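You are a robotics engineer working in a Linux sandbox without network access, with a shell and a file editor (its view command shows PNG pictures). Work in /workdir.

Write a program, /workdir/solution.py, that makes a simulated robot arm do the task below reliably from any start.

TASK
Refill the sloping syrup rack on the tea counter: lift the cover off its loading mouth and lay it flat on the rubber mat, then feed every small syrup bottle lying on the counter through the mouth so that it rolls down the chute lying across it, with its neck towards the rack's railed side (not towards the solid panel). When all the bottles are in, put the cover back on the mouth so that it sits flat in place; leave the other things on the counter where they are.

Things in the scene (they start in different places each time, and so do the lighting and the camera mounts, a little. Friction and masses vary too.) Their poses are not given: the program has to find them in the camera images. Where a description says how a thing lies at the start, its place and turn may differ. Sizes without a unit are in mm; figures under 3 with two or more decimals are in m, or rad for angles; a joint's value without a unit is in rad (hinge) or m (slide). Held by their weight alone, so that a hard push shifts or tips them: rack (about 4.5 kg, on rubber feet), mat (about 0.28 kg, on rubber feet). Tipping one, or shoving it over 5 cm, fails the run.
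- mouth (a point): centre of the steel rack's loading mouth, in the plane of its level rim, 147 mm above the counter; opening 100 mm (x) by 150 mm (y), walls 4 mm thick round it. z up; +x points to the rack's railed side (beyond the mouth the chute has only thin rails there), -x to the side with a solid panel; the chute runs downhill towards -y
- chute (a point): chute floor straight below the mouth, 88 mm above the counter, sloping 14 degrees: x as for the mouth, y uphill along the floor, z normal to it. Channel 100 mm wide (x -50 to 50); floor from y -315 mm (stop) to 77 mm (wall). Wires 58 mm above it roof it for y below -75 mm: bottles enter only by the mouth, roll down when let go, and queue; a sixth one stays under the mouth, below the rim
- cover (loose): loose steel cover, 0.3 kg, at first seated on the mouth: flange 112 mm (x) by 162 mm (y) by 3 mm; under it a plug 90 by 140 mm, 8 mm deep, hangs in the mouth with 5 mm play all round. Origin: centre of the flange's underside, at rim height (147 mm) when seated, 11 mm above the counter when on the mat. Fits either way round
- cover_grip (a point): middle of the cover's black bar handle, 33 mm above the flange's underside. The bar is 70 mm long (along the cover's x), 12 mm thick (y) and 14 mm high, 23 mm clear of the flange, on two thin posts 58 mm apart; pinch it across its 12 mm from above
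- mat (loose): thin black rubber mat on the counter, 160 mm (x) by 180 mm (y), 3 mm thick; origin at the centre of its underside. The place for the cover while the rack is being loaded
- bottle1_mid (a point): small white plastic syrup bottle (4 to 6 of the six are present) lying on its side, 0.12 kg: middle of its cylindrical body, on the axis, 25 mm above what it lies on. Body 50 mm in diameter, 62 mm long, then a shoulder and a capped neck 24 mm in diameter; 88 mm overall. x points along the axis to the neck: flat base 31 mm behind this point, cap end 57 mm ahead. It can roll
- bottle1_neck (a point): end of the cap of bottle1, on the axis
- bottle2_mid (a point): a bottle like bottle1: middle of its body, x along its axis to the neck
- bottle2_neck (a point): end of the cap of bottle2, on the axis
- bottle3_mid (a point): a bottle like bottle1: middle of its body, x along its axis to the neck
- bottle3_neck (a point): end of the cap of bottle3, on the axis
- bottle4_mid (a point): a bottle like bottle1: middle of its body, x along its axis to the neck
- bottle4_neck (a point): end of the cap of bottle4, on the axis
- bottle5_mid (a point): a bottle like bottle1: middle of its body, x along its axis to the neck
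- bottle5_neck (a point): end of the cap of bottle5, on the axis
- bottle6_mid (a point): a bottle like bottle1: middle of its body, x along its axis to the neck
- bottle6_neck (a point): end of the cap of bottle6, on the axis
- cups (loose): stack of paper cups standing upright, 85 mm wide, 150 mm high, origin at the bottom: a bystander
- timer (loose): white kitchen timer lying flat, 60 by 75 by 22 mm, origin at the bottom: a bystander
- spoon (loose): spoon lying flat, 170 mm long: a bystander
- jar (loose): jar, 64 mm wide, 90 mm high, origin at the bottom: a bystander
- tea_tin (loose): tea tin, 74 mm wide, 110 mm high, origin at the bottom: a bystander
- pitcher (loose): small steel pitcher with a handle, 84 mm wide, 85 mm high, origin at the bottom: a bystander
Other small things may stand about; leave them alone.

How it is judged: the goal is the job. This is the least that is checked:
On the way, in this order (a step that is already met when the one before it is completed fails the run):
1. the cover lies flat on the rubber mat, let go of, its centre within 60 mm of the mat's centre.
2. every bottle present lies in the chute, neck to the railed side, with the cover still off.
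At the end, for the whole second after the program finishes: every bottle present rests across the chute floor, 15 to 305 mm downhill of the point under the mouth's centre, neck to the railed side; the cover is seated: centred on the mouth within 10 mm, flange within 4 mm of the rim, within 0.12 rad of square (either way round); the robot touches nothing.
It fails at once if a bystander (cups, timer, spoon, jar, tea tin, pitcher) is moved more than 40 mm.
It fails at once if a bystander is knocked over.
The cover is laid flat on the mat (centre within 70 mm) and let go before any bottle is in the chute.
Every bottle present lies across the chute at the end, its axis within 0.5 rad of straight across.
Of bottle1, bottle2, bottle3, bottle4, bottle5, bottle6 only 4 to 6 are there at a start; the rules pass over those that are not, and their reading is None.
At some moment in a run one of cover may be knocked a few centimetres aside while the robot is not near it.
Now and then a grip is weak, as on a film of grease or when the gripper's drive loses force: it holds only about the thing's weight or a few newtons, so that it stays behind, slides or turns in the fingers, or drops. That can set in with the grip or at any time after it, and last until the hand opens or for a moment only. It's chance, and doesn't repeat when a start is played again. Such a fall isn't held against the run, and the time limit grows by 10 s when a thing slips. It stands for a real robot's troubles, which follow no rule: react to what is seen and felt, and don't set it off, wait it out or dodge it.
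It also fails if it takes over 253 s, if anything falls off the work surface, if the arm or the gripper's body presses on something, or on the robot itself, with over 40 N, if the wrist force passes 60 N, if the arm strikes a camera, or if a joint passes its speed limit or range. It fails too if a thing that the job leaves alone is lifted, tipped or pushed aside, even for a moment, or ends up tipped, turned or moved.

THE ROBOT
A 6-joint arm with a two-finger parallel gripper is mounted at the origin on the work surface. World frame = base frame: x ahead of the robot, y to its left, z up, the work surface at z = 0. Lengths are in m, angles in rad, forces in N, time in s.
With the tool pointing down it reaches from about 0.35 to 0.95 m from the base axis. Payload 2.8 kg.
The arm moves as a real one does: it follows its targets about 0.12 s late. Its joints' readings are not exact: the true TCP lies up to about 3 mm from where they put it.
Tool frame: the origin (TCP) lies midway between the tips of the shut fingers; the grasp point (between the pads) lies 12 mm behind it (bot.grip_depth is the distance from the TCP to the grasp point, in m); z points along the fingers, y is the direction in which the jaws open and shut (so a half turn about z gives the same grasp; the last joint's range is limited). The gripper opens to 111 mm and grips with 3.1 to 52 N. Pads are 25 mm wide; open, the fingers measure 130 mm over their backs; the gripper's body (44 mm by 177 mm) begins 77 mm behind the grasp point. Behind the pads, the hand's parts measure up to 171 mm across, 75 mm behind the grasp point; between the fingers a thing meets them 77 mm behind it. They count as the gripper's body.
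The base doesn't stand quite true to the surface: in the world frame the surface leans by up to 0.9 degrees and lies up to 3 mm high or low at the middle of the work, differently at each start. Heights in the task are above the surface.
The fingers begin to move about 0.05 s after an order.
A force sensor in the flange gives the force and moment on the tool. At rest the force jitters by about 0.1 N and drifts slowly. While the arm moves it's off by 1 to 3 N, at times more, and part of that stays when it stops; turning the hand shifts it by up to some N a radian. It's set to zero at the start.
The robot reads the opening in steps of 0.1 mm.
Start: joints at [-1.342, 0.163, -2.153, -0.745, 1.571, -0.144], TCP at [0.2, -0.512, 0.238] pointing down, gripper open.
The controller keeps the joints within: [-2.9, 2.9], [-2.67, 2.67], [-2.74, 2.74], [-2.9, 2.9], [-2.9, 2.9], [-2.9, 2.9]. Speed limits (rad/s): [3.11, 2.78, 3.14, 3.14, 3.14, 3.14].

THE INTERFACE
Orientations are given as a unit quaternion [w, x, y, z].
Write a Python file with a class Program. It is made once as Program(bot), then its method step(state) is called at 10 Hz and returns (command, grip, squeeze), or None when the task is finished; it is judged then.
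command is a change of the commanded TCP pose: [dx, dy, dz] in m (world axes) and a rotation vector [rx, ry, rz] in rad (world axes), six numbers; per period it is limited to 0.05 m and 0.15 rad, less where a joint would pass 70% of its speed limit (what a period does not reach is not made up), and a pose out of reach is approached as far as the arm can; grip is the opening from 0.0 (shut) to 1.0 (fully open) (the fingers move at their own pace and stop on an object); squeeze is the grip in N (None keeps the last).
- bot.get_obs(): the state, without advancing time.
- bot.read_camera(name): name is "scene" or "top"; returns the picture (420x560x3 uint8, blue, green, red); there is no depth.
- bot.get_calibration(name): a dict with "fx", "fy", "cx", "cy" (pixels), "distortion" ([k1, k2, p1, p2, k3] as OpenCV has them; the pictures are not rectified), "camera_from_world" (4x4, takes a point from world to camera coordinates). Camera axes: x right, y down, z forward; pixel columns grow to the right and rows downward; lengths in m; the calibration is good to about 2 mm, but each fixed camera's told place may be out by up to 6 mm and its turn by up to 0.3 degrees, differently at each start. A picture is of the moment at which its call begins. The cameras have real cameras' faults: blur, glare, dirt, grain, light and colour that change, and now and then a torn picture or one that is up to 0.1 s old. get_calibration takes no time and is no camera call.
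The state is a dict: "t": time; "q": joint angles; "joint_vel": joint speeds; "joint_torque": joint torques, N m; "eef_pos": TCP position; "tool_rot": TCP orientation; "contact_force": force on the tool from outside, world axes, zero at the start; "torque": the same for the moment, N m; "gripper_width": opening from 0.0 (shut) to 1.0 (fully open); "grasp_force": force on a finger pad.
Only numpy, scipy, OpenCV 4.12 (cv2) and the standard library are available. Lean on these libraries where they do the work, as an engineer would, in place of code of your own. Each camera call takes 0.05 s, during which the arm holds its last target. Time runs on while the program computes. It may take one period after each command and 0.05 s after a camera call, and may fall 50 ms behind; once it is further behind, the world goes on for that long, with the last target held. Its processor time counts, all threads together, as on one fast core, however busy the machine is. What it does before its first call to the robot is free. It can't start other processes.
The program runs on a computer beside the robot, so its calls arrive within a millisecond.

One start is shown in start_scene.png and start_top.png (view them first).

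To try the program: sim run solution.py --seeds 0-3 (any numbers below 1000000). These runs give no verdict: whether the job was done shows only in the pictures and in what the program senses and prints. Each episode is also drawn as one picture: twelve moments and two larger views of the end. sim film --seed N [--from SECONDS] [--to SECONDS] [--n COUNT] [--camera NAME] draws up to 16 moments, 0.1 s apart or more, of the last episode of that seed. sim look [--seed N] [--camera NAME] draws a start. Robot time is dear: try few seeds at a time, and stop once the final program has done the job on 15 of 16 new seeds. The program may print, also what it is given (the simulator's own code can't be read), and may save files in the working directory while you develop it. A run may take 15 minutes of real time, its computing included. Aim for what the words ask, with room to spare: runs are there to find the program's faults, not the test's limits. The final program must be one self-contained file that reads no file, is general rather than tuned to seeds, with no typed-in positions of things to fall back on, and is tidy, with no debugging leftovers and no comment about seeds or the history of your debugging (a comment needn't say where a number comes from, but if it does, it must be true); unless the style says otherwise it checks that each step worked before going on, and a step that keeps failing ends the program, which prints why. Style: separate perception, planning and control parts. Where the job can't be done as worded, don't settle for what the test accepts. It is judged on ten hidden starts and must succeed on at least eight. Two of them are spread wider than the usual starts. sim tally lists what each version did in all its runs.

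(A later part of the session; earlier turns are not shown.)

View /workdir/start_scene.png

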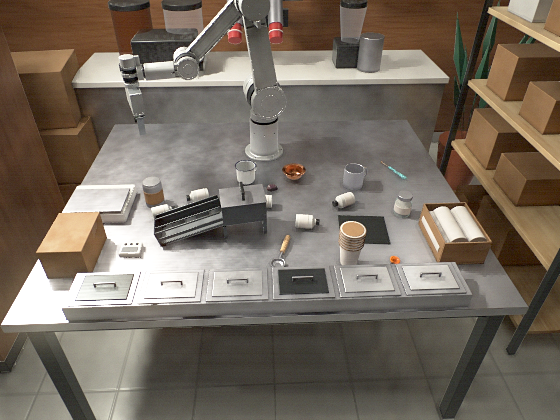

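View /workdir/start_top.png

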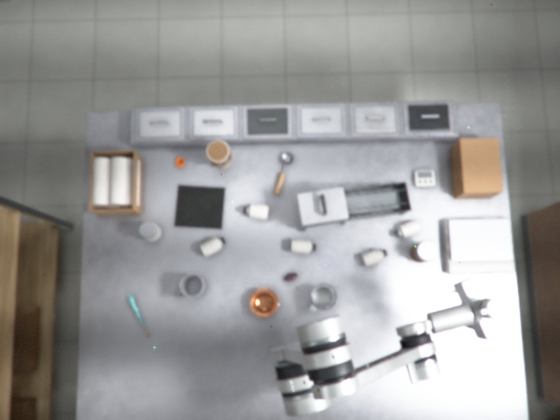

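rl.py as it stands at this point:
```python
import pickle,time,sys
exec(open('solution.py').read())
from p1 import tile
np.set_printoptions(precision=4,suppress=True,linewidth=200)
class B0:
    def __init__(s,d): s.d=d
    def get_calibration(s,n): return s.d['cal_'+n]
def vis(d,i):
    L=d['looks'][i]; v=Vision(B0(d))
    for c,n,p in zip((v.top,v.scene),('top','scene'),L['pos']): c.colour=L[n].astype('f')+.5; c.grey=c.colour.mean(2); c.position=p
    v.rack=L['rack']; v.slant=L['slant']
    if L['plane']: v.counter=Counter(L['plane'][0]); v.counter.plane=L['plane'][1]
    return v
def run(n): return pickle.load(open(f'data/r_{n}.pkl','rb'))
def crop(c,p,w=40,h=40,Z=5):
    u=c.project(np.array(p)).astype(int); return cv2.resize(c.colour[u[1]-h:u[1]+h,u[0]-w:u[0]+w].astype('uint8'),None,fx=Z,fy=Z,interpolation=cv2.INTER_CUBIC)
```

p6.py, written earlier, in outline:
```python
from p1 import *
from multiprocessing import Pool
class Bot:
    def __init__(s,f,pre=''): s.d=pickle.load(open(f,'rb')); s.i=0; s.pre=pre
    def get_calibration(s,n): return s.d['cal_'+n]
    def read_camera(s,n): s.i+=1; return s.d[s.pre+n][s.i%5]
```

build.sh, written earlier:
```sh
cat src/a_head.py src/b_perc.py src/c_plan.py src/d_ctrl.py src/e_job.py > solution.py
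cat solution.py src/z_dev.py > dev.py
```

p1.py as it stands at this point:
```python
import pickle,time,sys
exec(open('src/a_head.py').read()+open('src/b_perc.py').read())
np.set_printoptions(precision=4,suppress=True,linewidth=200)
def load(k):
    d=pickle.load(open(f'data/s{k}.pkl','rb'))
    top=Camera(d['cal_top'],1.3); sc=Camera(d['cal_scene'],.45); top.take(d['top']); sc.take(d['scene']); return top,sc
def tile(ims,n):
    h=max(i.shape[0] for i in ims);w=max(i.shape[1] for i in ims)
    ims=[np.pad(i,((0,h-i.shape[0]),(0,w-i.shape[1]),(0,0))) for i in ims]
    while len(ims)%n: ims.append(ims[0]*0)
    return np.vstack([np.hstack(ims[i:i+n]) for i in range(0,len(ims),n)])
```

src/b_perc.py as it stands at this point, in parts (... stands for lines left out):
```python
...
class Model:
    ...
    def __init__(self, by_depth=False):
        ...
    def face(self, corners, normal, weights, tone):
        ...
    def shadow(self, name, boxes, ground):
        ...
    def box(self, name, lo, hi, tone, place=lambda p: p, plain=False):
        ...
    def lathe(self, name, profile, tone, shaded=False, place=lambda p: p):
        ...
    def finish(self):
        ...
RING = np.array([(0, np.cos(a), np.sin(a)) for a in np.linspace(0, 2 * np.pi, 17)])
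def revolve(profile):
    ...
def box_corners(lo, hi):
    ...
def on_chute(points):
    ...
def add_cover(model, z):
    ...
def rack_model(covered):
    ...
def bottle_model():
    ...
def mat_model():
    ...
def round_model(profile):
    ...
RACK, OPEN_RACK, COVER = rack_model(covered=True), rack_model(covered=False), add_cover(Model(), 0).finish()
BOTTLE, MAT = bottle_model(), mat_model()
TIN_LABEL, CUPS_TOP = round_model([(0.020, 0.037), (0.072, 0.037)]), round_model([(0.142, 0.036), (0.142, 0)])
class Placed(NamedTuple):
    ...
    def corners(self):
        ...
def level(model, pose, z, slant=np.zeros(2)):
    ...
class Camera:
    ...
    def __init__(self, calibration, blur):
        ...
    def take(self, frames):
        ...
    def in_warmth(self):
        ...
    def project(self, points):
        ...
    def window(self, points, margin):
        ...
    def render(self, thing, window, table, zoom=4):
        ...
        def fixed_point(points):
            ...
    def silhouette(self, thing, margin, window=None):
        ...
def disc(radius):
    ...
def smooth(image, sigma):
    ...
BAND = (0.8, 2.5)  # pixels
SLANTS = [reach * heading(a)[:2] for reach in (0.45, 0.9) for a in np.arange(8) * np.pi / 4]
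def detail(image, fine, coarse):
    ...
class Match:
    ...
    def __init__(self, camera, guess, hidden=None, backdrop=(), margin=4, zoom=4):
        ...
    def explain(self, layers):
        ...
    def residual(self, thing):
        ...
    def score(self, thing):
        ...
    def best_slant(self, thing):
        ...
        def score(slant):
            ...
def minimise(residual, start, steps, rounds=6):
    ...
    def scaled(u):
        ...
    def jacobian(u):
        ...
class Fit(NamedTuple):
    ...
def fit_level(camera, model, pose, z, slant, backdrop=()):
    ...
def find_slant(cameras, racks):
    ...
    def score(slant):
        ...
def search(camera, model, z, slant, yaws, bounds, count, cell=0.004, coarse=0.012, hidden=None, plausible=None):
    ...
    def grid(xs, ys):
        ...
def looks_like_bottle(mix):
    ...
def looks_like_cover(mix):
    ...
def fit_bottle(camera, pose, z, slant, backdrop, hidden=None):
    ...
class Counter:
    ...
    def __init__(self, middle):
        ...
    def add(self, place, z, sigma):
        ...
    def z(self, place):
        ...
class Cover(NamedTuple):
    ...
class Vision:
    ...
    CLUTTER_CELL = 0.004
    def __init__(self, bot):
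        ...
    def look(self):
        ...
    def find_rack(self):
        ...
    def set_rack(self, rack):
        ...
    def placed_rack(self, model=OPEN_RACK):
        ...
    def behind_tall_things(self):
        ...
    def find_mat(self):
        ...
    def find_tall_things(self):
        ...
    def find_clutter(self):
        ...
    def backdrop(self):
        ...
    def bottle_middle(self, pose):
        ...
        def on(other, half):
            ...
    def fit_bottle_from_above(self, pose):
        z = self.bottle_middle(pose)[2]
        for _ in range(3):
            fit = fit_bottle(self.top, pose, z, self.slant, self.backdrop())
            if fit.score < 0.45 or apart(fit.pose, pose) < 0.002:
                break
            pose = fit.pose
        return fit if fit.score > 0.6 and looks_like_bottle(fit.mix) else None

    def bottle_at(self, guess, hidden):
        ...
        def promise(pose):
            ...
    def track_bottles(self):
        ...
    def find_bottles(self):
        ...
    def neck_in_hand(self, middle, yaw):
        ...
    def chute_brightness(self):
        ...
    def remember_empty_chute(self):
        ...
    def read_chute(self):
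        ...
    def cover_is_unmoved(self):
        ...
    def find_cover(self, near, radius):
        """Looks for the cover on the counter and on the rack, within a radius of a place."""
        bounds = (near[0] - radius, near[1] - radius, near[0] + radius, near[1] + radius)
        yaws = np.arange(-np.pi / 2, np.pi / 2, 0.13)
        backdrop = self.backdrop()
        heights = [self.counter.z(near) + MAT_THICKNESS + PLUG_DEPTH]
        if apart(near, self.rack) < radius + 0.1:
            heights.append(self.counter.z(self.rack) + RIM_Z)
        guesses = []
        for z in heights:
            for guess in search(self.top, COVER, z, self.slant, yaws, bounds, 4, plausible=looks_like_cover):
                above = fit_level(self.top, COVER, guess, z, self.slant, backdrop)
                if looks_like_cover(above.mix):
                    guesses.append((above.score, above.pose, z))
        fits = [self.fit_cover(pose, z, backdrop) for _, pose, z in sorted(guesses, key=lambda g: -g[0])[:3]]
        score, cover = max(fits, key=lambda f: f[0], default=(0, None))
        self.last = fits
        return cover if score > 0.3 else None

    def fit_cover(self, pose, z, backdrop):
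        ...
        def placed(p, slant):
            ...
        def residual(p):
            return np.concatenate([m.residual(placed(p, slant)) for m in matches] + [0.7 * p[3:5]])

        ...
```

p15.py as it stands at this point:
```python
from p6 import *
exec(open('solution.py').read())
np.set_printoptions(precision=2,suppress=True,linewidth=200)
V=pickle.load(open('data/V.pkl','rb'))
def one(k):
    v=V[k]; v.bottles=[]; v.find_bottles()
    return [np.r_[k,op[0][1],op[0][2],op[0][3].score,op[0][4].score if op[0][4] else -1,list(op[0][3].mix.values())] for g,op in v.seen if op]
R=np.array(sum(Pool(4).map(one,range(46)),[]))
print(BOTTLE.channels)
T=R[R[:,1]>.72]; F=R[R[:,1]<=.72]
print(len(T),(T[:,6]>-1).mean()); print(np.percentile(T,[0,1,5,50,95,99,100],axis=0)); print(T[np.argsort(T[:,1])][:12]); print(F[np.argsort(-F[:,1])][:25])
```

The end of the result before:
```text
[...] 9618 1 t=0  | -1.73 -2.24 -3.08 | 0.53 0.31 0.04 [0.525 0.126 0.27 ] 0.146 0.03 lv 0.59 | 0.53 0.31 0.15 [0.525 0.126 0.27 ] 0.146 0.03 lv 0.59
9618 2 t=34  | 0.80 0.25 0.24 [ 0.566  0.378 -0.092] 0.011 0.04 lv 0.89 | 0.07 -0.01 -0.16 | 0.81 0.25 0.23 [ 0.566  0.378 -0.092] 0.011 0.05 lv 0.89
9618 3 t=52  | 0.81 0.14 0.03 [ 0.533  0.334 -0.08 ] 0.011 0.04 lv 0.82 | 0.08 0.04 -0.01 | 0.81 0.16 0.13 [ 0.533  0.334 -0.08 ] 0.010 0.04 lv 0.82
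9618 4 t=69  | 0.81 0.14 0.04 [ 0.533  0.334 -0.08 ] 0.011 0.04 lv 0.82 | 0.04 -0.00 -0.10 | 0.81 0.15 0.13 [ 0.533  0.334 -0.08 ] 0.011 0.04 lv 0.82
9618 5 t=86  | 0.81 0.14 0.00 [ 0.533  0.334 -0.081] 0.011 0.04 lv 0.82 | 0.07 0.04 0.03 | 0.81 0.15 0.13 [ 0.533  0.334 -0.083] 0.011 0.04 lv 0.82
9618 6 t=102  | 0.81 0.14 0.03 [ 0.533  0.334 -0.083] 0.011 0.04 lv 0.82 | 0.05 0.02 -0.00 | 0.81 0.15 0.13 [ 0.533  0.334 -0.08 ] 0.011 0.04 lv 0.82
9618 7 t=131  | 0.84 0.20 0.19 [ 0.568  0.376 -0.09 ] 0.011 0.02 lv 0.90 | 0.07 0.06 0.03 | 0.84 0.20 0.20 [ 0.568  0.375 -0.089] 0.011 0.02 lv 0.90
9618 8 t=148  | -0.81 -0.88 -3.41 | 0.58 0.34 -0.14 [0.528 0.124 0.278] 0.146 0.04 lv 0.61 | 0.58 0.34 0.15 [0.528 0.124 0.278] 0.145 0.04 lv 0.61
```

```bash
cd /workdir && python - <<'E'
s=open('src/b_perc.py').read()
s=s.replace("return fit if fit.score > 0.6 and looks_like_bottle(fit.mix) else None","return fit if fit.score > 0.6 and looks_like_bottle(fit.mix) and fit.mix[\"shadow\"] > -1 else None")
s=s.replace("[0.7 * p[3:5]]","[p[3:5]]")
s=s.replace("return cover if score > 0.3 else None","return cover if score > 0.27 else None")
open('src/b_perc.py','w').write(s)
s=open('src/e_job.py').read()
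s=s.replace("apart(cover.pose, rack) < 0.0095 and abs(wrap(cover.pose[2] - rack[2], np.pi)) < 0.1 \\","apart(cover.pose, rack) < 0.012 and abs(wrap(cover.pose[2] - rack[2], np.pi)) < 0.12 \\")
open('src/e_job.py','w').write(s)
E
sh build.sh; time sim run dev.py --seeds 200-202
```

```text
seed 200: stopped at 76.20 s: the force at the wrist passed 60 N (76.2 s, 7.78 s of it while the program computed)
  peaks (forces smoothed over 0.04 s; joint_speed as a share of its limit): {'wrist_N': 65.2, 'joint_speed': 0.52}
  printed:
    id 0566
           set_rack (array([ 0.5181, -0.0142,  0.0169]),)
      4.2 s  found the rack, the mat and 5 bottles
           find_cover (array([ 0.5178, -0.0134, -0.0003]), 0.1456, 0.044)
           feel t=10.5 [ 1.976  -0.4022 21.0225] [-4.8  1.3 21.6] lever [ 6. 26.]
           feel t=18.3 [-0.132  -0.3168 18.5949] [-10.4  -4.8  26.7] lever [-2.  1.]
     34.0 s  the mouth is 6 mm from where it was seen
           set_rack (array([ 0.521 , -0.0093,  0.0185]),)
           find_cover (array([ 0.6099,  0.3382, -0.3381]), 0.0132, 0.067)
     36.7 s  the cover lies on the mat
           chute (0, 0) [0. 0. 0. 0. 0. 0.] [0. 0. 0. 0. 0. 0.]
           move 0.00 [ 0.3983 -0.2869 -1.8189] [0.    0.    0.    0.    0.003 0.074 0.   ] None
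           feel t=51.6 [ 2.1087 -0.5122  5.543 ] [-7.8 -4.3 31.7] lever [ 6. -2.]
           chute (1, 0) [ 1.68 -0.08  0.02  0.02  0.01  0.  ] [ 0.59 -0.04  0.   -0.01 -0.01 -0.  ]
     55.0 s  1 in the chute, 4 on the counter
           move 0.00 [ 0.5683 -0.4299  1.1447] [0.    0.    0.    0.    0.003 0.074 0.   ] None
           feel t=68.6 [ 1.3379 -0.8692  2.4046] [-6.3 -3.7 23.3] lever [ 8. -7.]
           chute (2, 0) [ 1.7   0.9  -0.08  0.03  0.02 -0.  ] [ 0.6   0.75 -0.07 -0.01  0.01  0.01]
     72.1 s  2 in the chute, 3 on the counter
           move 0.12 [ 0.3439 -0.5845  1.5975] [0.    0.    0.    0.    0.003 0.062 0.   ] None
seed 201: ran (204.28 s, 19.43 s of it while the program computed)
  peaks (forces smoothed over 0.04 s; joint_speed as a share of its limit): {'wrist_N': 35.9, 'joint_speed': 0.64}
  printed:
    id 4095
           set_rack (array([0.5728, 0.0339, 0.1524]),)
      4.9 s  found the rack, the mat and 6 bottles
           find_cover (array([0.573 , 0.0337, 0.1613]), 0.1453, 0.026)
           feel t=11.9 [ 2.0881  0.0196 17.8302] [-5.1 -0.3 21.8] lever [-6. 27.]
           feel t=19.6 [-0.6146 -0.6818 20.0246] [-12.3  -8.4  30.2] lever [-4.  1.]
     35.7 s  the mouth is 6 mm from where it was seen
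           set_rack (array([0.5733, 0.0279, 0.1574]),)
           find_cover (array([ 0.5593,  0.4205, -0.1848]), 0.013, 0.012)
           feel t=46.8 [ 0.8343  0.0539 18.3075] [-4.6 -3.5 13.8] lever [-24.   7.]
           feel t=54.1 [-0.6832 -0.3874 17.5734] [-7.6 -2.5 14.9] lever [27. 19.]
           find_cover (array([0.4667, 0.3803, 0.0437]), 0.0137, 0.02)
     58.7 s  the cover lies on the mat
           chute (0, 0) [0. 0. 0. 0. 0. 0.] [0. 0. 0. 0. 0. 0.]
           move 0.00 [ 0.4364 -0.0626 -0.3185] [0.    0.    0.    0.    0.003 0.074 0.   ] None
           feel t=72.8 [ 2.7242 -1.063   7.3858] [-8.8 -6.1 35. ] lever [1. 3.]
           chute (2, 0) [1.33 0.22 0.02 0.03 0.03 0.03] [0.68 0.17 0.02 0.02 0.01 0.01]
     76.4 s  2 in the chute, 5 on the counter
           move 0.00 [ 0.4137 -0.152  -0.9873] [0.    0.    0.    0.    0.003 0.074 0.   ] None
           feel t=90.1 [ 2.2013 -0.7034 12.2699] [-4.7 -5.4 19.6] lever [10. -2.]
           chute (2, 0) [ 2.13  0.88 -0.2  -0.   -0.   -0.01] [ 0.64  0.8  -0.01  0.    0.01  0.  ]
     93.7 s  2 in the chute, 4 on the counter
           move 0.00 [ 0.5665 -0.3628  0.3171] [0.    0.    0.    0.    0.003 0.074 0.   ] None
           feel t=106.9 [ 2.8115 -0.4848  4.8458] [-9.4 -7.9 36.2] lever [ 0. -2.]
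           chute (3, 0) [ 2.17  0.91  0.94 -0.12  0.02  0.  ] [ 0.67  0.81  0.74 -0.04  0.02  0.  ]
    110.5 s  3 in the chute, 3 on the counter
           move 0.00 [ 0.4421 -0.3871  1.1233] [0.    0.    0.    0.    0.003 0.074 0.   ] None
           feel t=123.1 [ 2.2256 -0.7749  6.6025] [-8.5 -6.4 30.6] lever [ 4. -4.]
           chute (4, 0) [ 2.13  0.89  0.93  0.81 -0.1  -0.02] [ 0.65  0.78  0.71  0.8  -0.05 -0.01]
    126.7 s  4 in the chute, 2 on the counter
           move 0.00 [ 0.504   0.1804 -0.6614] [0.    0.    0.    0.    0.003 0.074 0.   ] None
           feel t=139.4 [ 2.0122 -0.8497  6.3038] [-6.  -4.4 28.7] lever [-3. -1.]
           chute (5, 0) [ 2.17  0.93  0.97  0.87  0.9  -0.07] [ 0.68  0.83  0.76  0.83  0.83 -0.05]
    143.0 s  5 in the chute, 1 on the counter
           move 2.73 [ 0.4686  0.0457 -1.8922] [1.    0.    0.262 0.    0.013 0.108 0.   ] [ 0.4686  0.1657 -1.8922]
    143.0 s  moving a bottle to where the hand has room
           feel t=154.3 [ 1.9045 -0.445   4.274 ] [-6.2 -0.1 28.9] lever [ 49. -23.]
           chute (5, 0) [ 2.1   0.87  0.9   0.8   0.82 -0.11] [ 0.63  0.77  0.7   0.77  0.77 -0.07]
    158.6 s  5 in the chute, 1 on the counter
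           move 0.11 [ 0.4726  0.1642 -1.918 ] [0.    0.    0.122 0.    0.003 0.074 0.   ] None
           feel t=174.4 [ 2.2723 -0.8536  6.5827] [-7.7 -6.5 30.9] lever [ 6. -1.]
           chute (6, 0) [2.09 0.87 0.92 0.81 0.84 0.86] [0.65 0.79 0.73 0.8  0.8  0.79]
    178.0 s  6 in the chute, 0 on the counter
           chute (6, 0) [2.09 0.87 0.92 0.81 0.84 0.86] [0.65 0.79 0.73 0.8  0.8  0.79]
           find_cover (array([0.4667, 0.3803, 0.045 ]), 0.0137, 0.018)
           feel t=188.5 [ 0.9342  0.2428 16.9206] [-11.7  -7.2  24.8] lever [ 4. 29.]
           feel t=196.2 [ 1.0811 -0.7825  6.7906] [-2.1 -0.7 15.7] lever [-17.  34.]
           feel t=198.4 [ 2.6219 -1.0494  8.7132] [-6.   0.5 26. ] lever [-3. 27.]
           find_cover (array([0.5726, 0.0279, 0.1607]), 0.144, 0.029)
    201.6 s  done: 6 bottles are in the rack and the cover is seated
seed 202: ran (171.55 s, 14.35 s of it while the program computed)
  peaks (forces smoothed over 0.04 s; joint_speed as a share of its limit): {'wrist_N': 37.96, 'joint_speed': 0.4}
  printed:
    id 8410
           set_rack (array([0.6814, 0.0021, 0.1921]),)
      4.8 s  found the rack, the mat and 5 bottles
           find_cover (array([0.6818, 0.0023, 0.1981]), 0.1456, 0.03)
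           feel t=11.5 [ 1.1673  0.0729 16.8658] [-3.1  0.5 13.4] lever [-14.  28.]
           feel t=19.5 [-0.1823 -0.7708 19.7026] [-8.6 -5.9 22.5] lever [-5. -1.]
     35.6 s  the mouth is 6 mm from where it was seen
           set_rack (array([0.6778, 0.0073, 0.1937]),)
           find_cover (array([0.4118, 0.3793, 0.1317]), 0.0116, 0.044)
           feel t=46.8 [ 1.2859  0.6033 17.6548] [-14.6  -8.8  34.4] lever [-2. 16.]
           feel t=54.1 [ 1.4281 -0.2139 15.3595] [-11.8  -8.4  29.9] lever [-2.  8.]
           find_cover (array([0.4662, 0.3847, 0.1478]), 0.0115, 0.053)
     58.7 s  the cover lies on the mat
           chute (0, 0) [0. 0. 0. 0. 0. 0.] [0. 0. 0. 0. 0. 0.]
           move 0.12 [0.3063 0.3324 0.9416] [0.    0.    0.    0.    0.003 0.062 0.   ] None
           feel t=75.7 [ 2.1446 -0.8863  7.6711] [-6.8 -4.8 26.6] lever [-4. -7.]
           chute (1, 0) [ 3.02  0.01  0.03 -0.   -0.01 -0.02] [ 0.64  0.01 -0.01  0.    0.01 -0.01]
     79.4 s  1 in the chute, 4 on the counter
           move 0.16 [ 0.5415 -0.2083  0.1736] [0.    0.    0.    0.    0.003 0.062 0.   ] None
           feel t=91.6 [ 2.7226 -0.5803  5.8219] [-5.9 -5.8 30.5] lever [-5.  1.]
           chute (2, 0) [ 3.01  1.08 -0.06 -0.03 -0.01 -0.01] [ 0.63  0.64 -0.06 -0.    0.01 -0.01]
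     95.3 s  2 in the chute, 3 on the counter
           move 0.15 [ 0.5292 -0.3541  0.0793] [0.    0.    0.    0.    0.003 0.062 0.   ] None
           feel t=107.8 [ 1.6992 -0.7974  6.8203] [-5.1 -4.6 22.3] lever [-1. -2.]
           chute (3, 0) [ 2.98  1.04  1.24 -0.07 -0.04 -0.02] [ 0.58  0.63  0.62 -0.07 -0.   -0.01]
    111.5 s  3 in the chute, 2 on the counter
           move 0.23 [0.5385 0.143  0.5415] [ 0.     0.    -0.122  0.     0.003  0.062  0.   ] None
           feel t=124.0 [ 1.8869 -0.7978  7.1307] [-5.4 -5.9 23.9] lever [-4.  8.]
           chute (4, 0) [ 2.94  1.04  1.24  0.8  -0.06 -0.03] [ 0.58  0.62  0.65  0.76 -0.04  0.01]
    127.7 s  4 in the chute, 1 on the counter
           move 1.80 [ 0.5566 -0.0227  1.6559] [ 0.     0.    -0.349  0.     0.003  0.062  0.   ] None
           feel t=140.8 [ 2.0384 -1.4346 10.2891] [-5.7 -2.9 26.3] lever [-13.  -6.]
           chute (5, 0) [ 2.92  1.01  1.18  0.84  0.76 -0.07] [ 0.59  0.55  0.65  0.78  0.52 -0.05]
    144.5 s  5 in the chute, 0 on the counter
           chute (5, 0) [ 2.92  1.01  1.18  0.84  0.76 -0.07] [ 0.59  0.55  0.65  0.78  0.52 -0.05]
           find_cover (array([0.4661, 0.3846, 0.1481]), 0.0114, 0.049)
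           feel t=155.5 [ 1.6131  0.6551 17.9579] [-13.8  -8.3  32.4] lever [-5. 19.]
           feel t=163.5 [ 0.9865 -0.9339  6.9093] [-2.7 -0.1 12.4] lever [ 1. 25.]
           feel t=165.6 [ 1.2151 -1.1159  9.0163] [-2.6  0.1 14.3] lever [-19.  31.]
           find_cover (array([0.6797, 0.0073, 0.1919]), 0.1427, 0.052)
    168.9 s  done: 5 bottles are in the rack and the cover is seated
seed 200 drawn, picture: /workdir/pics/film_55_200.png
seed 201 drawn, picture: /workdir/pics/film_55_201.png
seed 202 drawn, picture: /workdir/pics/film_55_202.png
3 run

real	8m50.001s
user	0m0.049s
sys	0m0.020s
```

View /workdir/pics/film_55_200.png

```bash
cd /workdir && export OMP_NUM_THREADS=1 && cat > p17.py <<'E'
from rl import *
d=run('0566'); print([round(l['t']) for l in d['looks']])
a=[]
for i in (0,len(d['looks'])-1):
    v=vis(d,i); a.append(np.hstack([cv2.resize(c.colour.astype('uint8'),None,fx=1.6,fy=1.6,interpolation=cv2.INTER_CUBIC) for c in (v.top,v.scene)]))
cv2.imwrite('data/g.png',np.vstack(a))
v0=vis(d,0); v0.find_rack(); v0.find_mat(); v0.find_tall_things(); v0.find_bottles(); print(v0.tall_things)
for g,op in v0.seen:
    if op: print(' | '.join(f'{r:.2f} {s:.2f} {p} top {a.score:.2f} sc {f.score if f else -1:.2f} {np.array(list(a.mix.values())).round(2)}' for r,s,p,a,f in op))
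E
python p17.py
```

View /workdir/data/g.png

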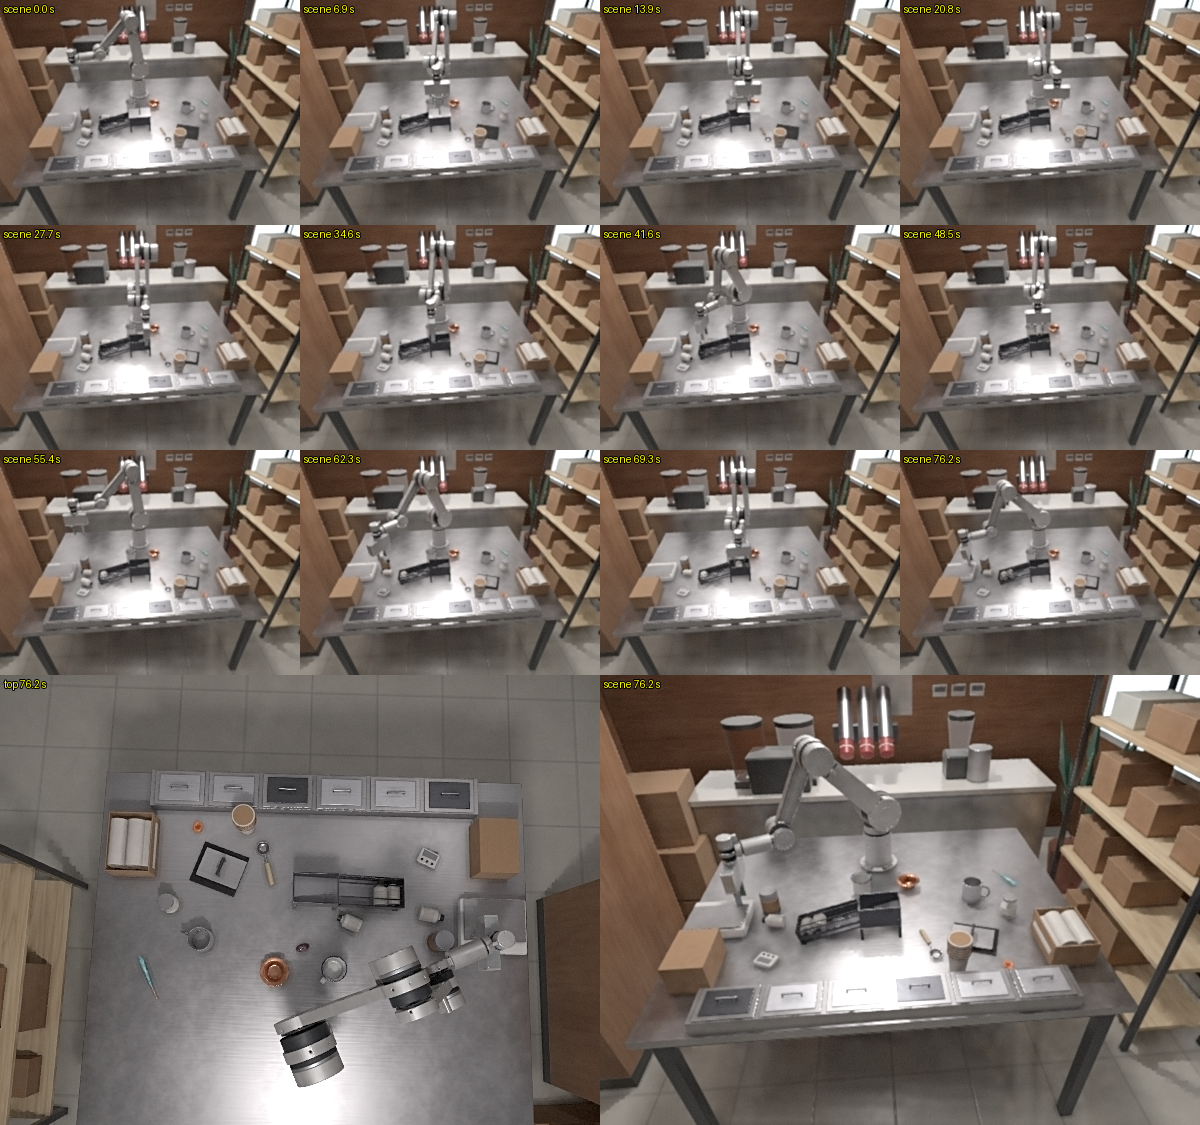

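```text
[0, 37, 55, 72]
[array([0.7756, 0.2487, 0.044 , 0.15  ]), array([ 0.3522, -0.4696,  0.044 ,  0.11  ])]
1.04 0.92 [ 0.3964 -0.2908 -1.8237] top 0.92 sc -1.00 [-0.07 -0.1  -0.1  -0.    0.71 -0.04 -0.48] | 0.83 0.79 [ 0.3929 -0.2982  1.2888] top 0.79 sc -1.00 [-0.29 -0.1   0.18 -0.06  0.6   0.04 -0.14]
1.01 0.91 [ 0.453  -0.431  -1.7759] top 0.91 sc -1.00 [-0.11 -0.07  0.06 -0.16  0.75  0.02 -0.39]
1.00 0.92 [ 0.4119 -0.1543  1.1687] top 0.92 sc -1.00 [-0.09 -0.1  -0.24  0.03  0.75 -0.01 -0.33]
1.15 1.02 [ 0.5647 -0.4343  1.1294] top 0.92 sc 0.87 [-0.24 -0.34 -0.14  0.4   0.67  0.01 -0.52]
0.83 0.78 [ 0.3406 -0.5871  1.5997] top 0.78 sc 0.57 [-0.26  0.2   0.19  0.11  0.24  0.21 -0.19]
0.75 0.67 [0.8272 0.039  1.5497] top 0.70 sc 0.45 [-0.19  0.98 -0.68 -0.72 -1.07 -0.11 -0.35]
0.70 0.61 [0.8261 0.1516 4.7257] top 0.61 sc -1.00 [-0.19  0.8  -0.59  0.56 -0.97 -0.07 -0.35]
0.64 0.51 [ 0.832  -0.5407  1.5682] top 0.61 sc 0.19 [-0.28  1.18 -0.92 -0.81 -1.34 -0.06 -0.52]
0.53 0.44 [ 0.8315 -0.483   1.544 ] top 0.61 sc 0.33 [-0.26  1.04 -0.76 -0.71 -1.23  0.06 -0.34]
```

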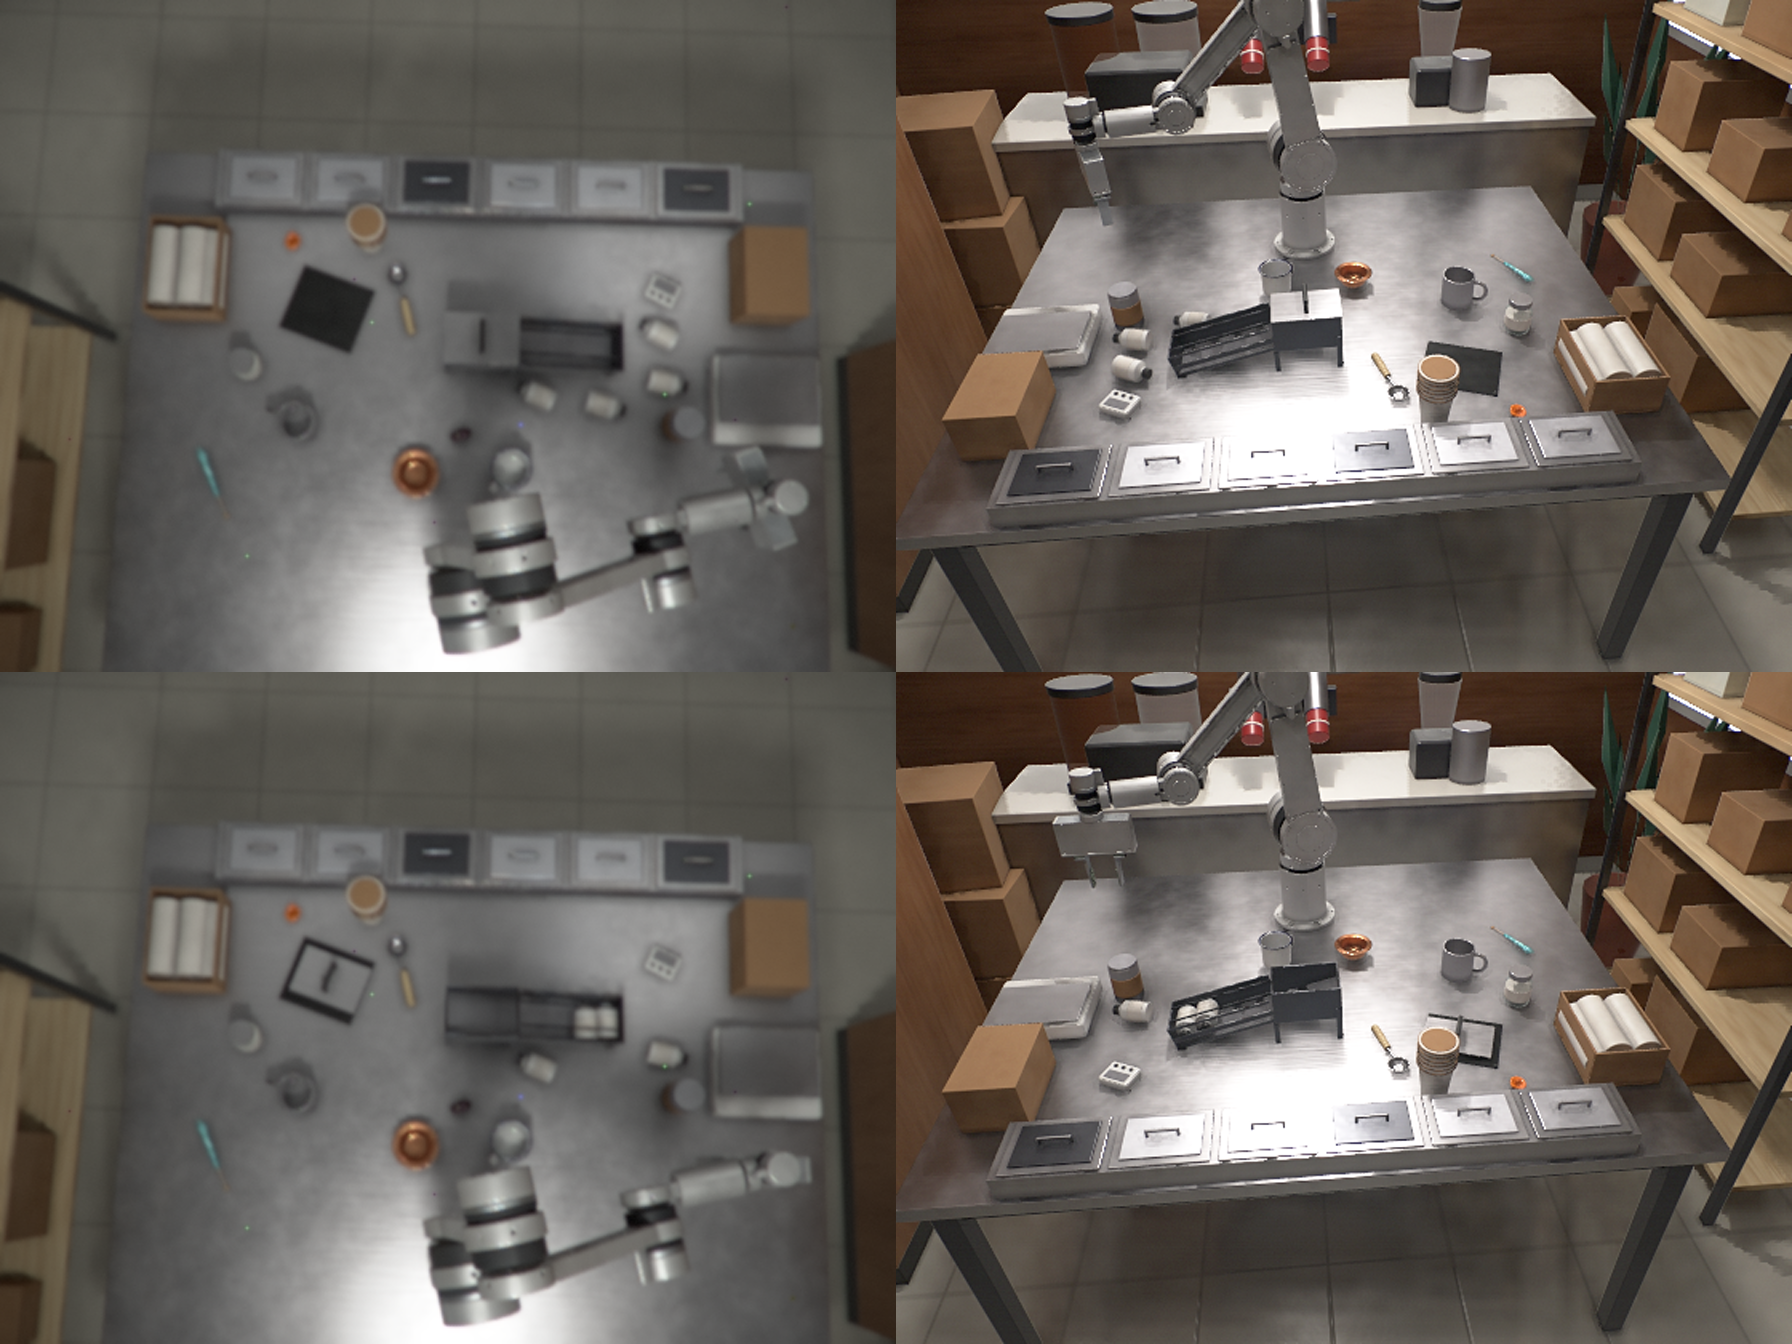

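View /workdir/pics/film_55_201.png

```bash
cd /workdir && export OMP_NUM_THREADS=1 && cat > p18.py <<'E'
from rl import *
T=[]
for n in sys.argv[1:]:
    d=run(n); v=vis(d,-1)
    for m,y,im,p in d['held']:
        c=v.scene; c.colour=im.astype('f'); c.grey=c.colour.mean(2); c.position=p
        k=crop(c,m,30,30,5)
        u=c.project(m).astype(int)
        for x,col in ((-.031,(255,0,0)),(.057,(0,0,255))):
            q=(c.project(m+x*heading(y))-u+30.5)*5; cv2.circle(k,tuple(q.astype(int)),2,col,-1)
        T.append(k)
        r=[fit_level(c,BOTTLE,np.r_[m[:2]+.007*f*heading(y)[:2],y+np.pi*f],m[2],v.slant) for f in (0,1)]
        print(n,[(round(f.score,2),round(f.mix['cap'],2),round(f.mix['body'],2),round(apart(f.pose,m),3)) for f in r])
cv2.imwrite('data/g.png',tile(T,5))
E
python p18.py 0566 4095 8410 | sed 's/np.float64//g'
```

View /workdir/data/g.png

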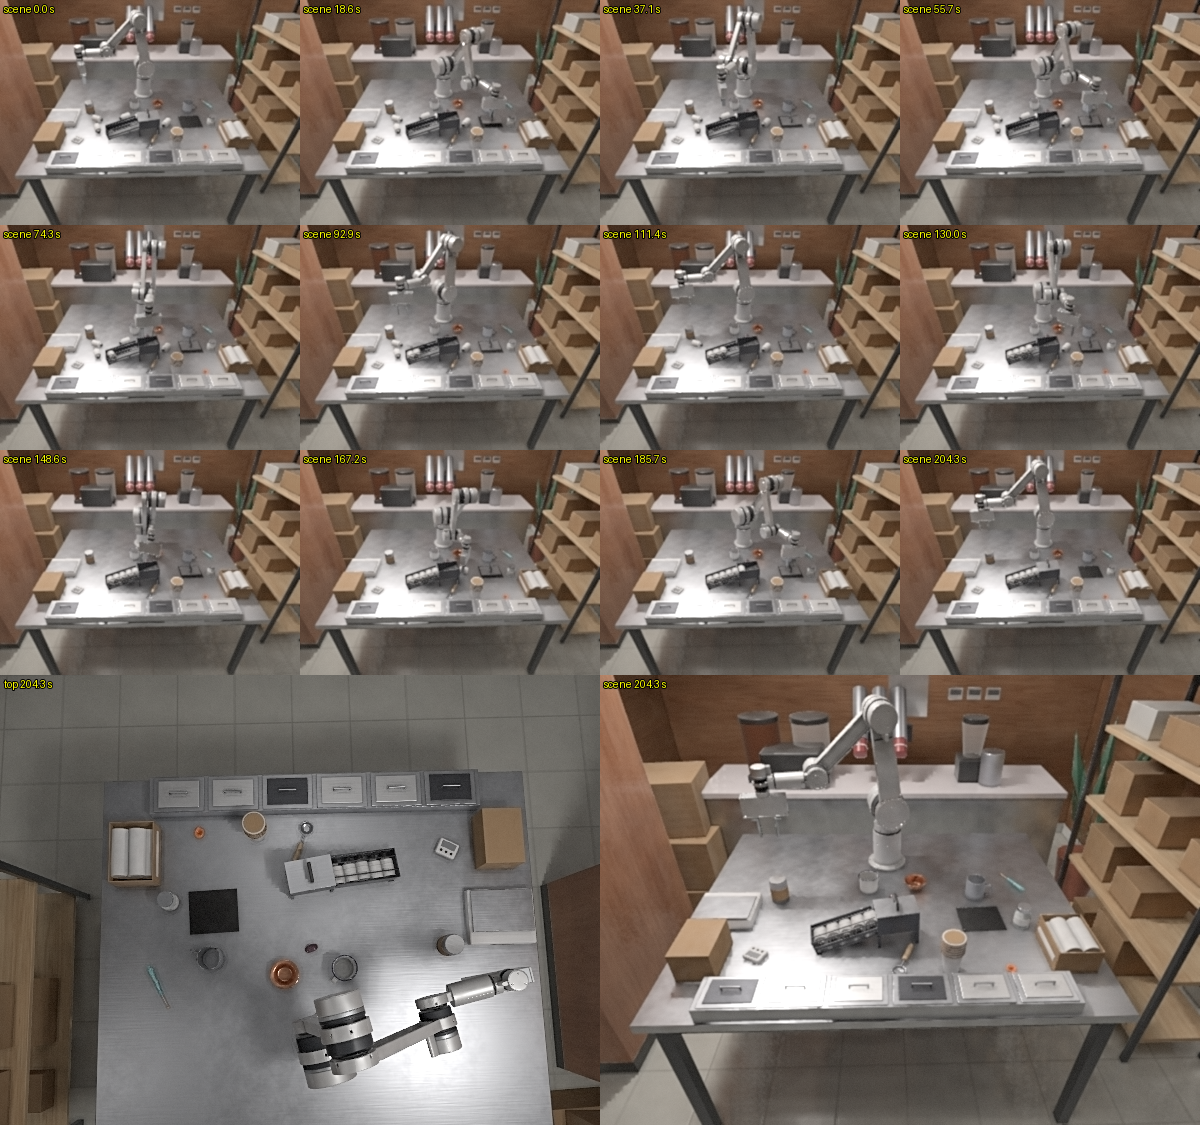

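```text
0566 [((0.44), (-0.05), (-0.01), (0.004)), ((0.33), (0.52), (-0.81), (0.0))]
0566 [((0.47), (-0.06), (0.02), (0.004)), ((0.35), (0.48), (-0.67), (0.002))]
4095 [((0.48), (-0.02), (-0.02), (0.007)), ((0.57), (-0.22), (-1.34), (0.005))]
4095 [((0.43), (0.03), (-0.01), (0.008)), ((0.55), (0.24), (-1.26), (0.006))]
4095 [((0.5), (-0.13), (-0.14), (0.004)), ((0.54), (1.5), (-1.15), (0.006))]
4095 [((0.48), (-0.02), (0.05), (0.004)), ((0.57), (-0.11), (-1.25), (0.002))]
4095 [((0.47), (-0.09), (-0.14), (0.002)), ((0.55), (1.54), (-1.08), (0.005))]
4095 [((0.47), (0.04), (-0.01), (0.004)), ((0.54), (1.25), (-1.01), (0.005))]
8410 [((0.67), (-0.06), (0.44), (0.004)), ((0.54), (-0.22), (-0.06), (0.003))]
8410 [((0.68), (-0.05), (0.52), (0.0)), ((0.54), (-0.31), (0.18), (0.001))]
8410 [((0.69), (-0.09), (0.46), (0.003)), ((0.54), (-0.23), (-0.04), (0.002))]
8410 [((0.71), (-0.02), (0.5), (0.002)), ((0.59), (-0.07), (0.11), (0.002))]
8410 [((0.72), (-0.03), (0.38), (0.009)), ((0.55), (-0.16), (-0.05), (0.009))]
```

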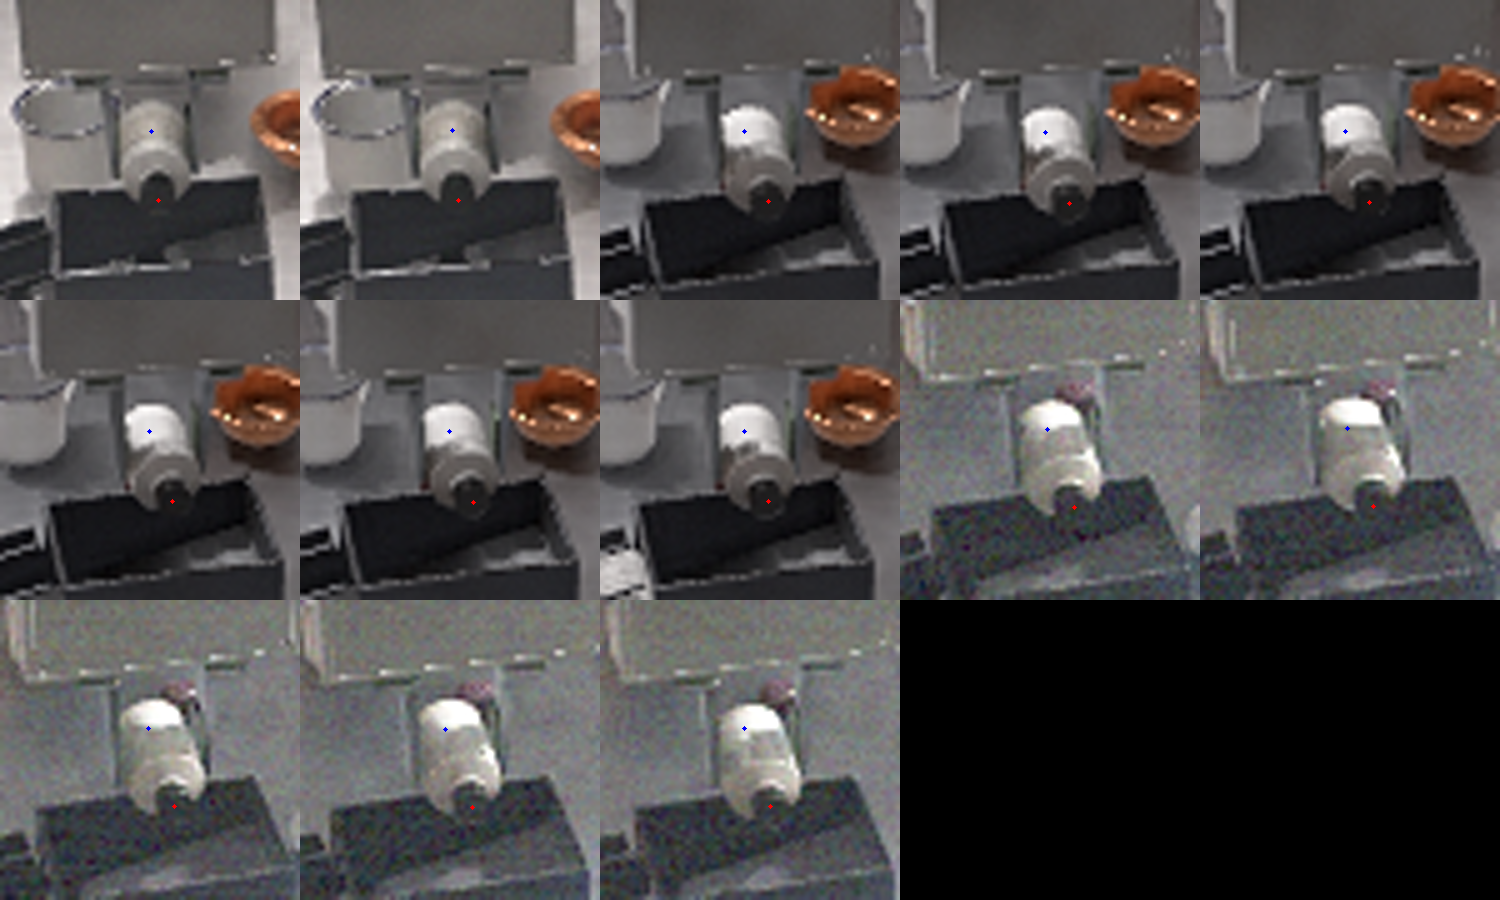

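```bash
cd /workdir && export OMP_NUM_THREADS=1 && cat > p18.py <<'E'
from rl import *
for n in sys.argv[1:]:
    d=run(n); v=vis(d,-1)
    for m,y,im,p in d['held']:
        c=v.scene; c.colour=im.astype('f'); c.grey=c.colour.mean(2); c.position=p
        g=smooth(c.grey,.7)
        def at(P): return map_coordinates(g,c.project(m+np.array(P)@turn(y).T).T[::-1],order=1)
        cap=at([(.046,a,b) for a in (-.004,0,.004) for b in (-.006,-.003,0,.003,.006)])
        sh=at([(.033,.02*np.cos(a),.02*np.sin(a)) for a in np.linspace(0.3,np.pi-.3,7)])
        print(n,round(cap.min()/np.median(sh),2),round(np.median(cap)/np.median(sh),2),np.median(sh).round())
E
python p18.py 0566 4095 8410
cat > p19.py <<'E'
from rl import *
for n in ('7470','9618'):
    d=run(n); v=vis(d,2); e=v.chute_brightness()
    for i in range(3,8): print(n,i,e[:,1].round(2),((vis(d,i).chute_brightness()-e)/e)[:,1].round(2))
E
python p19.py
cat > p15.py <<'E'
from p6 import *
exec(open('solution.py').read())
np.set_printoptions(precision=2,suppress=True,linewidth=200)
V=pickle.load(open('data/V.pkl','rb'))
def one(k):
    v=V[k]; B=v.bottles; v.bottles=[]; v.find_bottles(); hidden=v.scene.silhouette(v.placed_rack(RACK),2)|v.behind_tall_things(); o=[]
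    for g,op in v.seen:
        if not op: continue
        p=op[0][2]; vis=Match(v.scene,level(BOTTLE,p,.025),hidden,margin=0).visible
        f=fit_bottle(v.scene,p,.025,v.slant,v.backdrop(),hidden) if vis>.4 else None
        o.append(np.r_[k,op[0][1],p,op[0][3].score,vis,f.score if f else -1,apart(f.pose,p)*1000 if f else 0,op[0][4] is not None])
    return o
R=np.array(sum(Pool(4).map(one,range(46)),[]))
T=R[R[:,1]>.72]; F=R[R[:,1]<=.72]
print(len(T)); print(np.percentile(T,[0,1,5,25,50,95,99,100],axis=0)); T2=T[T[:,6]>.4]; print(T2[np.argsort(T2[:,7])][:25]); print(T[np.argsort(T[:,5])][:10]); F=F[(F[:,2]<.79)&(abs(F[:,3])<.53)]; print(F[np.argsort(-F[:,1])][:25])
E
python p15.py
```

```text
0566 0.29 0.32 137.0
0566 0.3 0.31 138.0
4095 0.31 0.37 100.0
4095 0.28 0.4 111.0
4095 0.26 0.3 95.0
4095 0.25 0.29 102.0
4095 0.32 0.34 94.0
4095 0.31 0.34 96.0
8410 0.36 0.41 164.0
8410 0.38 0.4 152.0
8410 0.35 0.4 165.0
8410 0.39 0.41 159.0
8410 0.38 0.45 161.0
7470 3 [0.4  0.63 0.62 0.6  0.68 0.69] [ 2.08 -0.04  0.01  0.   -0.    0.  ]
7470 4 [0.4  0.63 0.62 0.6  0.68 0.69] [ 2.09  1.08 -0.06 -0.01  0.   -0.01]
7470 5 [0.4  0.63 0.62 0.6  0.68 0.69] [ 2.09  1.09  1.14 -0.01 -0.   -0.  ]
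7470 6 [0.4  0.63 0.62 0.6  0.68 0.69] [ 2.09  1.09  1.15 -0.01  0.   -0.  ]
7470 7 [0.4  0.63 0.62 0.6  0.68 0.69] [ 2.08  1.08  1.13  1.16 -0.02 -0.  ]
9618 3 [0.44 0.71 0.73 0.69 0.75 0.8 ] [ 1.86 -0.06  0.01 -0.   -0.   -0.01]
9618 4 [0.44 0.71 0.73 0.69 0.75 0.8 ] [ 1.85  0.82 -0.08 -0.   -0.   -0.01]
9618 5 [0.44 0.71 0.73 0.69 0.75 0.8 ] [ 1.87  0.84  0.87 -0.07 -0.   -0.01]
9618 6 [0.44 0.71 0.73 0.69 0.75 0.8 ] [ 1.86  0.84  0.85  0.98 -0.06 -0.01]
9618 7 [0.44 0.71 0.73 0.69 0.75 0.8 ] [ 1.95  0.88  0.87  1.01 -0.05 -0.02]
224
[[ 0.    0.77  0.31 -0.48 -2.38  0.77  0.   -1.    0.    0.  ]
 [ 0.    0.8   0.33 -0.47 -2.11  0.8   0.   -1.    0.    0.  ]
 [ 2.    0.87  0.37 -0.43 -1.78  0.86  0.   -1.    0.    0.  ]
 [11.    0.93  0.42 -0.33 -0.85  0.92  0.53  0.6   1.17  0.  ]
 [22.    0.95  0.46 -0.11  0.14  0.93  0.9   0.84  3.2   0.  ]
 [43.    1.07  0.56  0.31  1.86  0.96  1.    0.96  9.29  1.  ]
 [45.    1.08  0.58  0.34  2.12  0.97  1.    0.97 12.2   1.  ]
 [45.    1.1   0.6   0.35  2.21  0.98  1.    0.98 12.96  1.  ]]
[[20.    0.88  0.5  -0.42 -0.81  0.9   1.    0.5   7.59  1.  ]
 [17.    0.94  0.46 -0.41 -1.68  0.94  0.83  0.5   2.62  0.  ]
 [32.    0.86  0.4  -0.38  1.34  0.86  0.9   0.54  5.94  0.  ]
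 [10.    0.93  0.41 -0.38  1.68  0.93  0.91  0.54  2.63  0.  ]
 [18.    0.94  0.49  0.23  0.62  0.94  0.87  0.55  1.02  0.  ]
 [34.    0.95  0.52 -0.36  0.65  0.95  0.43  0.58  5.49  0.  ]
 [41.    0.84  0.38 -0.39 -1.07  0.84  0.69  0.58  5.3   0.  ]
 [33.    0.77  0.56  0.18  1.98  0.77  0.99  0.58  6.    0.  ]
 [32.    0.88  0.38 -0.26 -0.87  0.87  1.    0.58  9.65  1.  ]
 [38.    0.92  0.42 -0.05 -0.01  0.92  0.69  0.6   3.5   0.  ]
 [42.    0.92  0.44  0.04 -0.08  0.92  0.49  0.64  0.7   0.  ]
 [36.    0.98  0.57 -0.37  0.04  0.96  1.    0.64  4.85  1.  ]
 [11.    0.9   0.43 -0.48  1.05  0.87  1.    0.66  2.29  1.  ]
 [42.    0.98  0.5   0.18  2.    0.95  1.    0.66  0.56  1.  ]
 [17.    0.98  0.55 -0.37 -0.18  0.94  1.    0.67  4.08  1.  ]
 [29.    0.93  0.52  0.11 -0.59  0.93  0.87  0.68  3.8   0.  ]
 [33.    0.79  0.53  0.29 -1.77  0.79  0.83  0.69  6.61  0.  ]
 [42.    0.98  0.41  0.13  1.64  0.94  1.    0.69  1.2   1.  ]
 [34.    0.97  0.42 -0.39 -1.1   0.93  1.    0.7   7.25  1.  ]
 [19.    0.9   0.44 -0.33 -2.08  0.85  1.    0.7   1.33  1.  ]
 [12.    0.95  0.47  0.03  0.64  0.95  0.78  0.71  5.27  0.  ]
 [41.    0.93  0.51 -0.44 -0.59  0.88  1.    0.73  5.93  1.  ]
 [28.    0.98  0.47 -0.35  1.79  0.92  1.    0.73  7.2   1.  ]
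 [ 5.    0.92  0.58 -0.27  1.34  0.92  0.71  0.73  2.82  0.  ]
 [31.    0.93  0.54  0.17  0.82  0.93  1.    0.75  6.83  0.  ]]
[[33.    0.77  0.56  0.18  1.98  0.77  0.99  0.58  6.    0.  ]
 [33.    0.79  0.53  0.29 -1.77  0.79  0.83  0.69  6.61  0.  ]
 [19.    0.8   0.39 -0.44 -1.51  0.8   0.67  0.75  5.68  0.  ]
 [ 1.    0.81  0.48  0.21  0.3   0.81  0.61  0.81  5.95  0.  ]
 [45.    0.94  0.38  0.31  1.61  0.83  1.    0.91  4.86  1.  ]
 [39.    0.95  0.43 -0.19 -2.02  0.83  1.    0.94 12.15  1.  ]
 [41.    0.84  0.38 -0.39 -1.07  0.84  0.69  0.58  5.3   0.  ]
 [36.    0.84  0.43 -0.4  -0.02  0.84  0.8   0.75  2.57  0.  ]
 [40.    0.85  0.44 -0.02  0.27  0.85  0.   -1.    0.    0.  ]
 [19.    0.9   0.44 -0.33 -2.08  0.85  1.    0.7   1.33  1.  ]]
[[33.    0.68  0.28 -0.06 -3.09  0.68  0.91  0.17  6.97  0.  ]
 [45.    0.67  0.2  -0.51  1.87  0.67  0.65  0.37 14.65  0.  ]
 [ 9.    0.65  0.37  0.02  3.15  0.65  0.9   0.48  7.16  0.  ]
 [24.    0.63  0.46 -0.51 -2.93  0.63  0.96  0.25  0.11  0.  ]
 [18.    0.61  0.3  -0.01  1.39  0.61  0.17 -1.    0.    0.  ]
 [18.    0.61  0.25 -0.07 -1.03  0.61  0.79  0.27  7.17  0.  ]
 [22.    0.58  0.28 -0.12 -0.66  0.62  1.    0.43  6.89  1.  ]
 [20.    0.58  0.48 -0.52 -3.16  0.68  1.    0.2   9.37  1.  ]
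 [ 0.    0.57  0.31  0.05 -1.26  0.61  1.    0.41 10.29  1.  ]
 [39.    0.57  0.23 -0.06  2.55  0.69  1.    0.15 12.04  1.  ]
 [10.    0.56  0.28 -0.11 -0.45  0.64  1.    0.26  7.42  1.  ]
 [44.    0.53  0.42 -0.29 -2.28  0.62  1.    0.27  4.85  1.  ]
 [ 4.    0.53  0.68 -0.43  1.89  0.62  1.    0.26  2.48  1.  ]
 [37.    0.53  0.64 -0.47  4.68  0.61  1.    0.28  4.8   1.  ]
 [43.    0.49  0.64 -0.46  1.24  0.65  1.    0.23 10.21  1.  ]
 [ 1.    0.48  0.66  0.27  5.93  0.65  1.    0.25  5.98  1.  ]
 [20.    0.48  0.28 -0.08  1.95  0.65  1.    0.29 10.49  1.  ]
 [31.    0.47  0.31 -0.    1.56  0.63  1.    0.4   0.18  1.  ]
 [12.    0.46  0.31  0.    1.34  0.63  1.    0.23  0.83  1.  ]
 [35.    0.45  0.75  0.47 -1.6   0.62  1.    0.16  6.69  1.  ]
 [14.    0.45  0.47  0.51 -1.7   0.61  1.    0.38  6.97  1.  ]
 [ 0.    0.45  0.31  0.    1.35  0.61  1.    0.18  0.07  1.  ]
 [39.    0.45  0.31 -0.    1.3   0.61  1.    0.22  6.23  1.  ]
 [14.    0.44  0.32  0.06 -1.28  0.6   1.    0.25  7.67  1.  ]]
```

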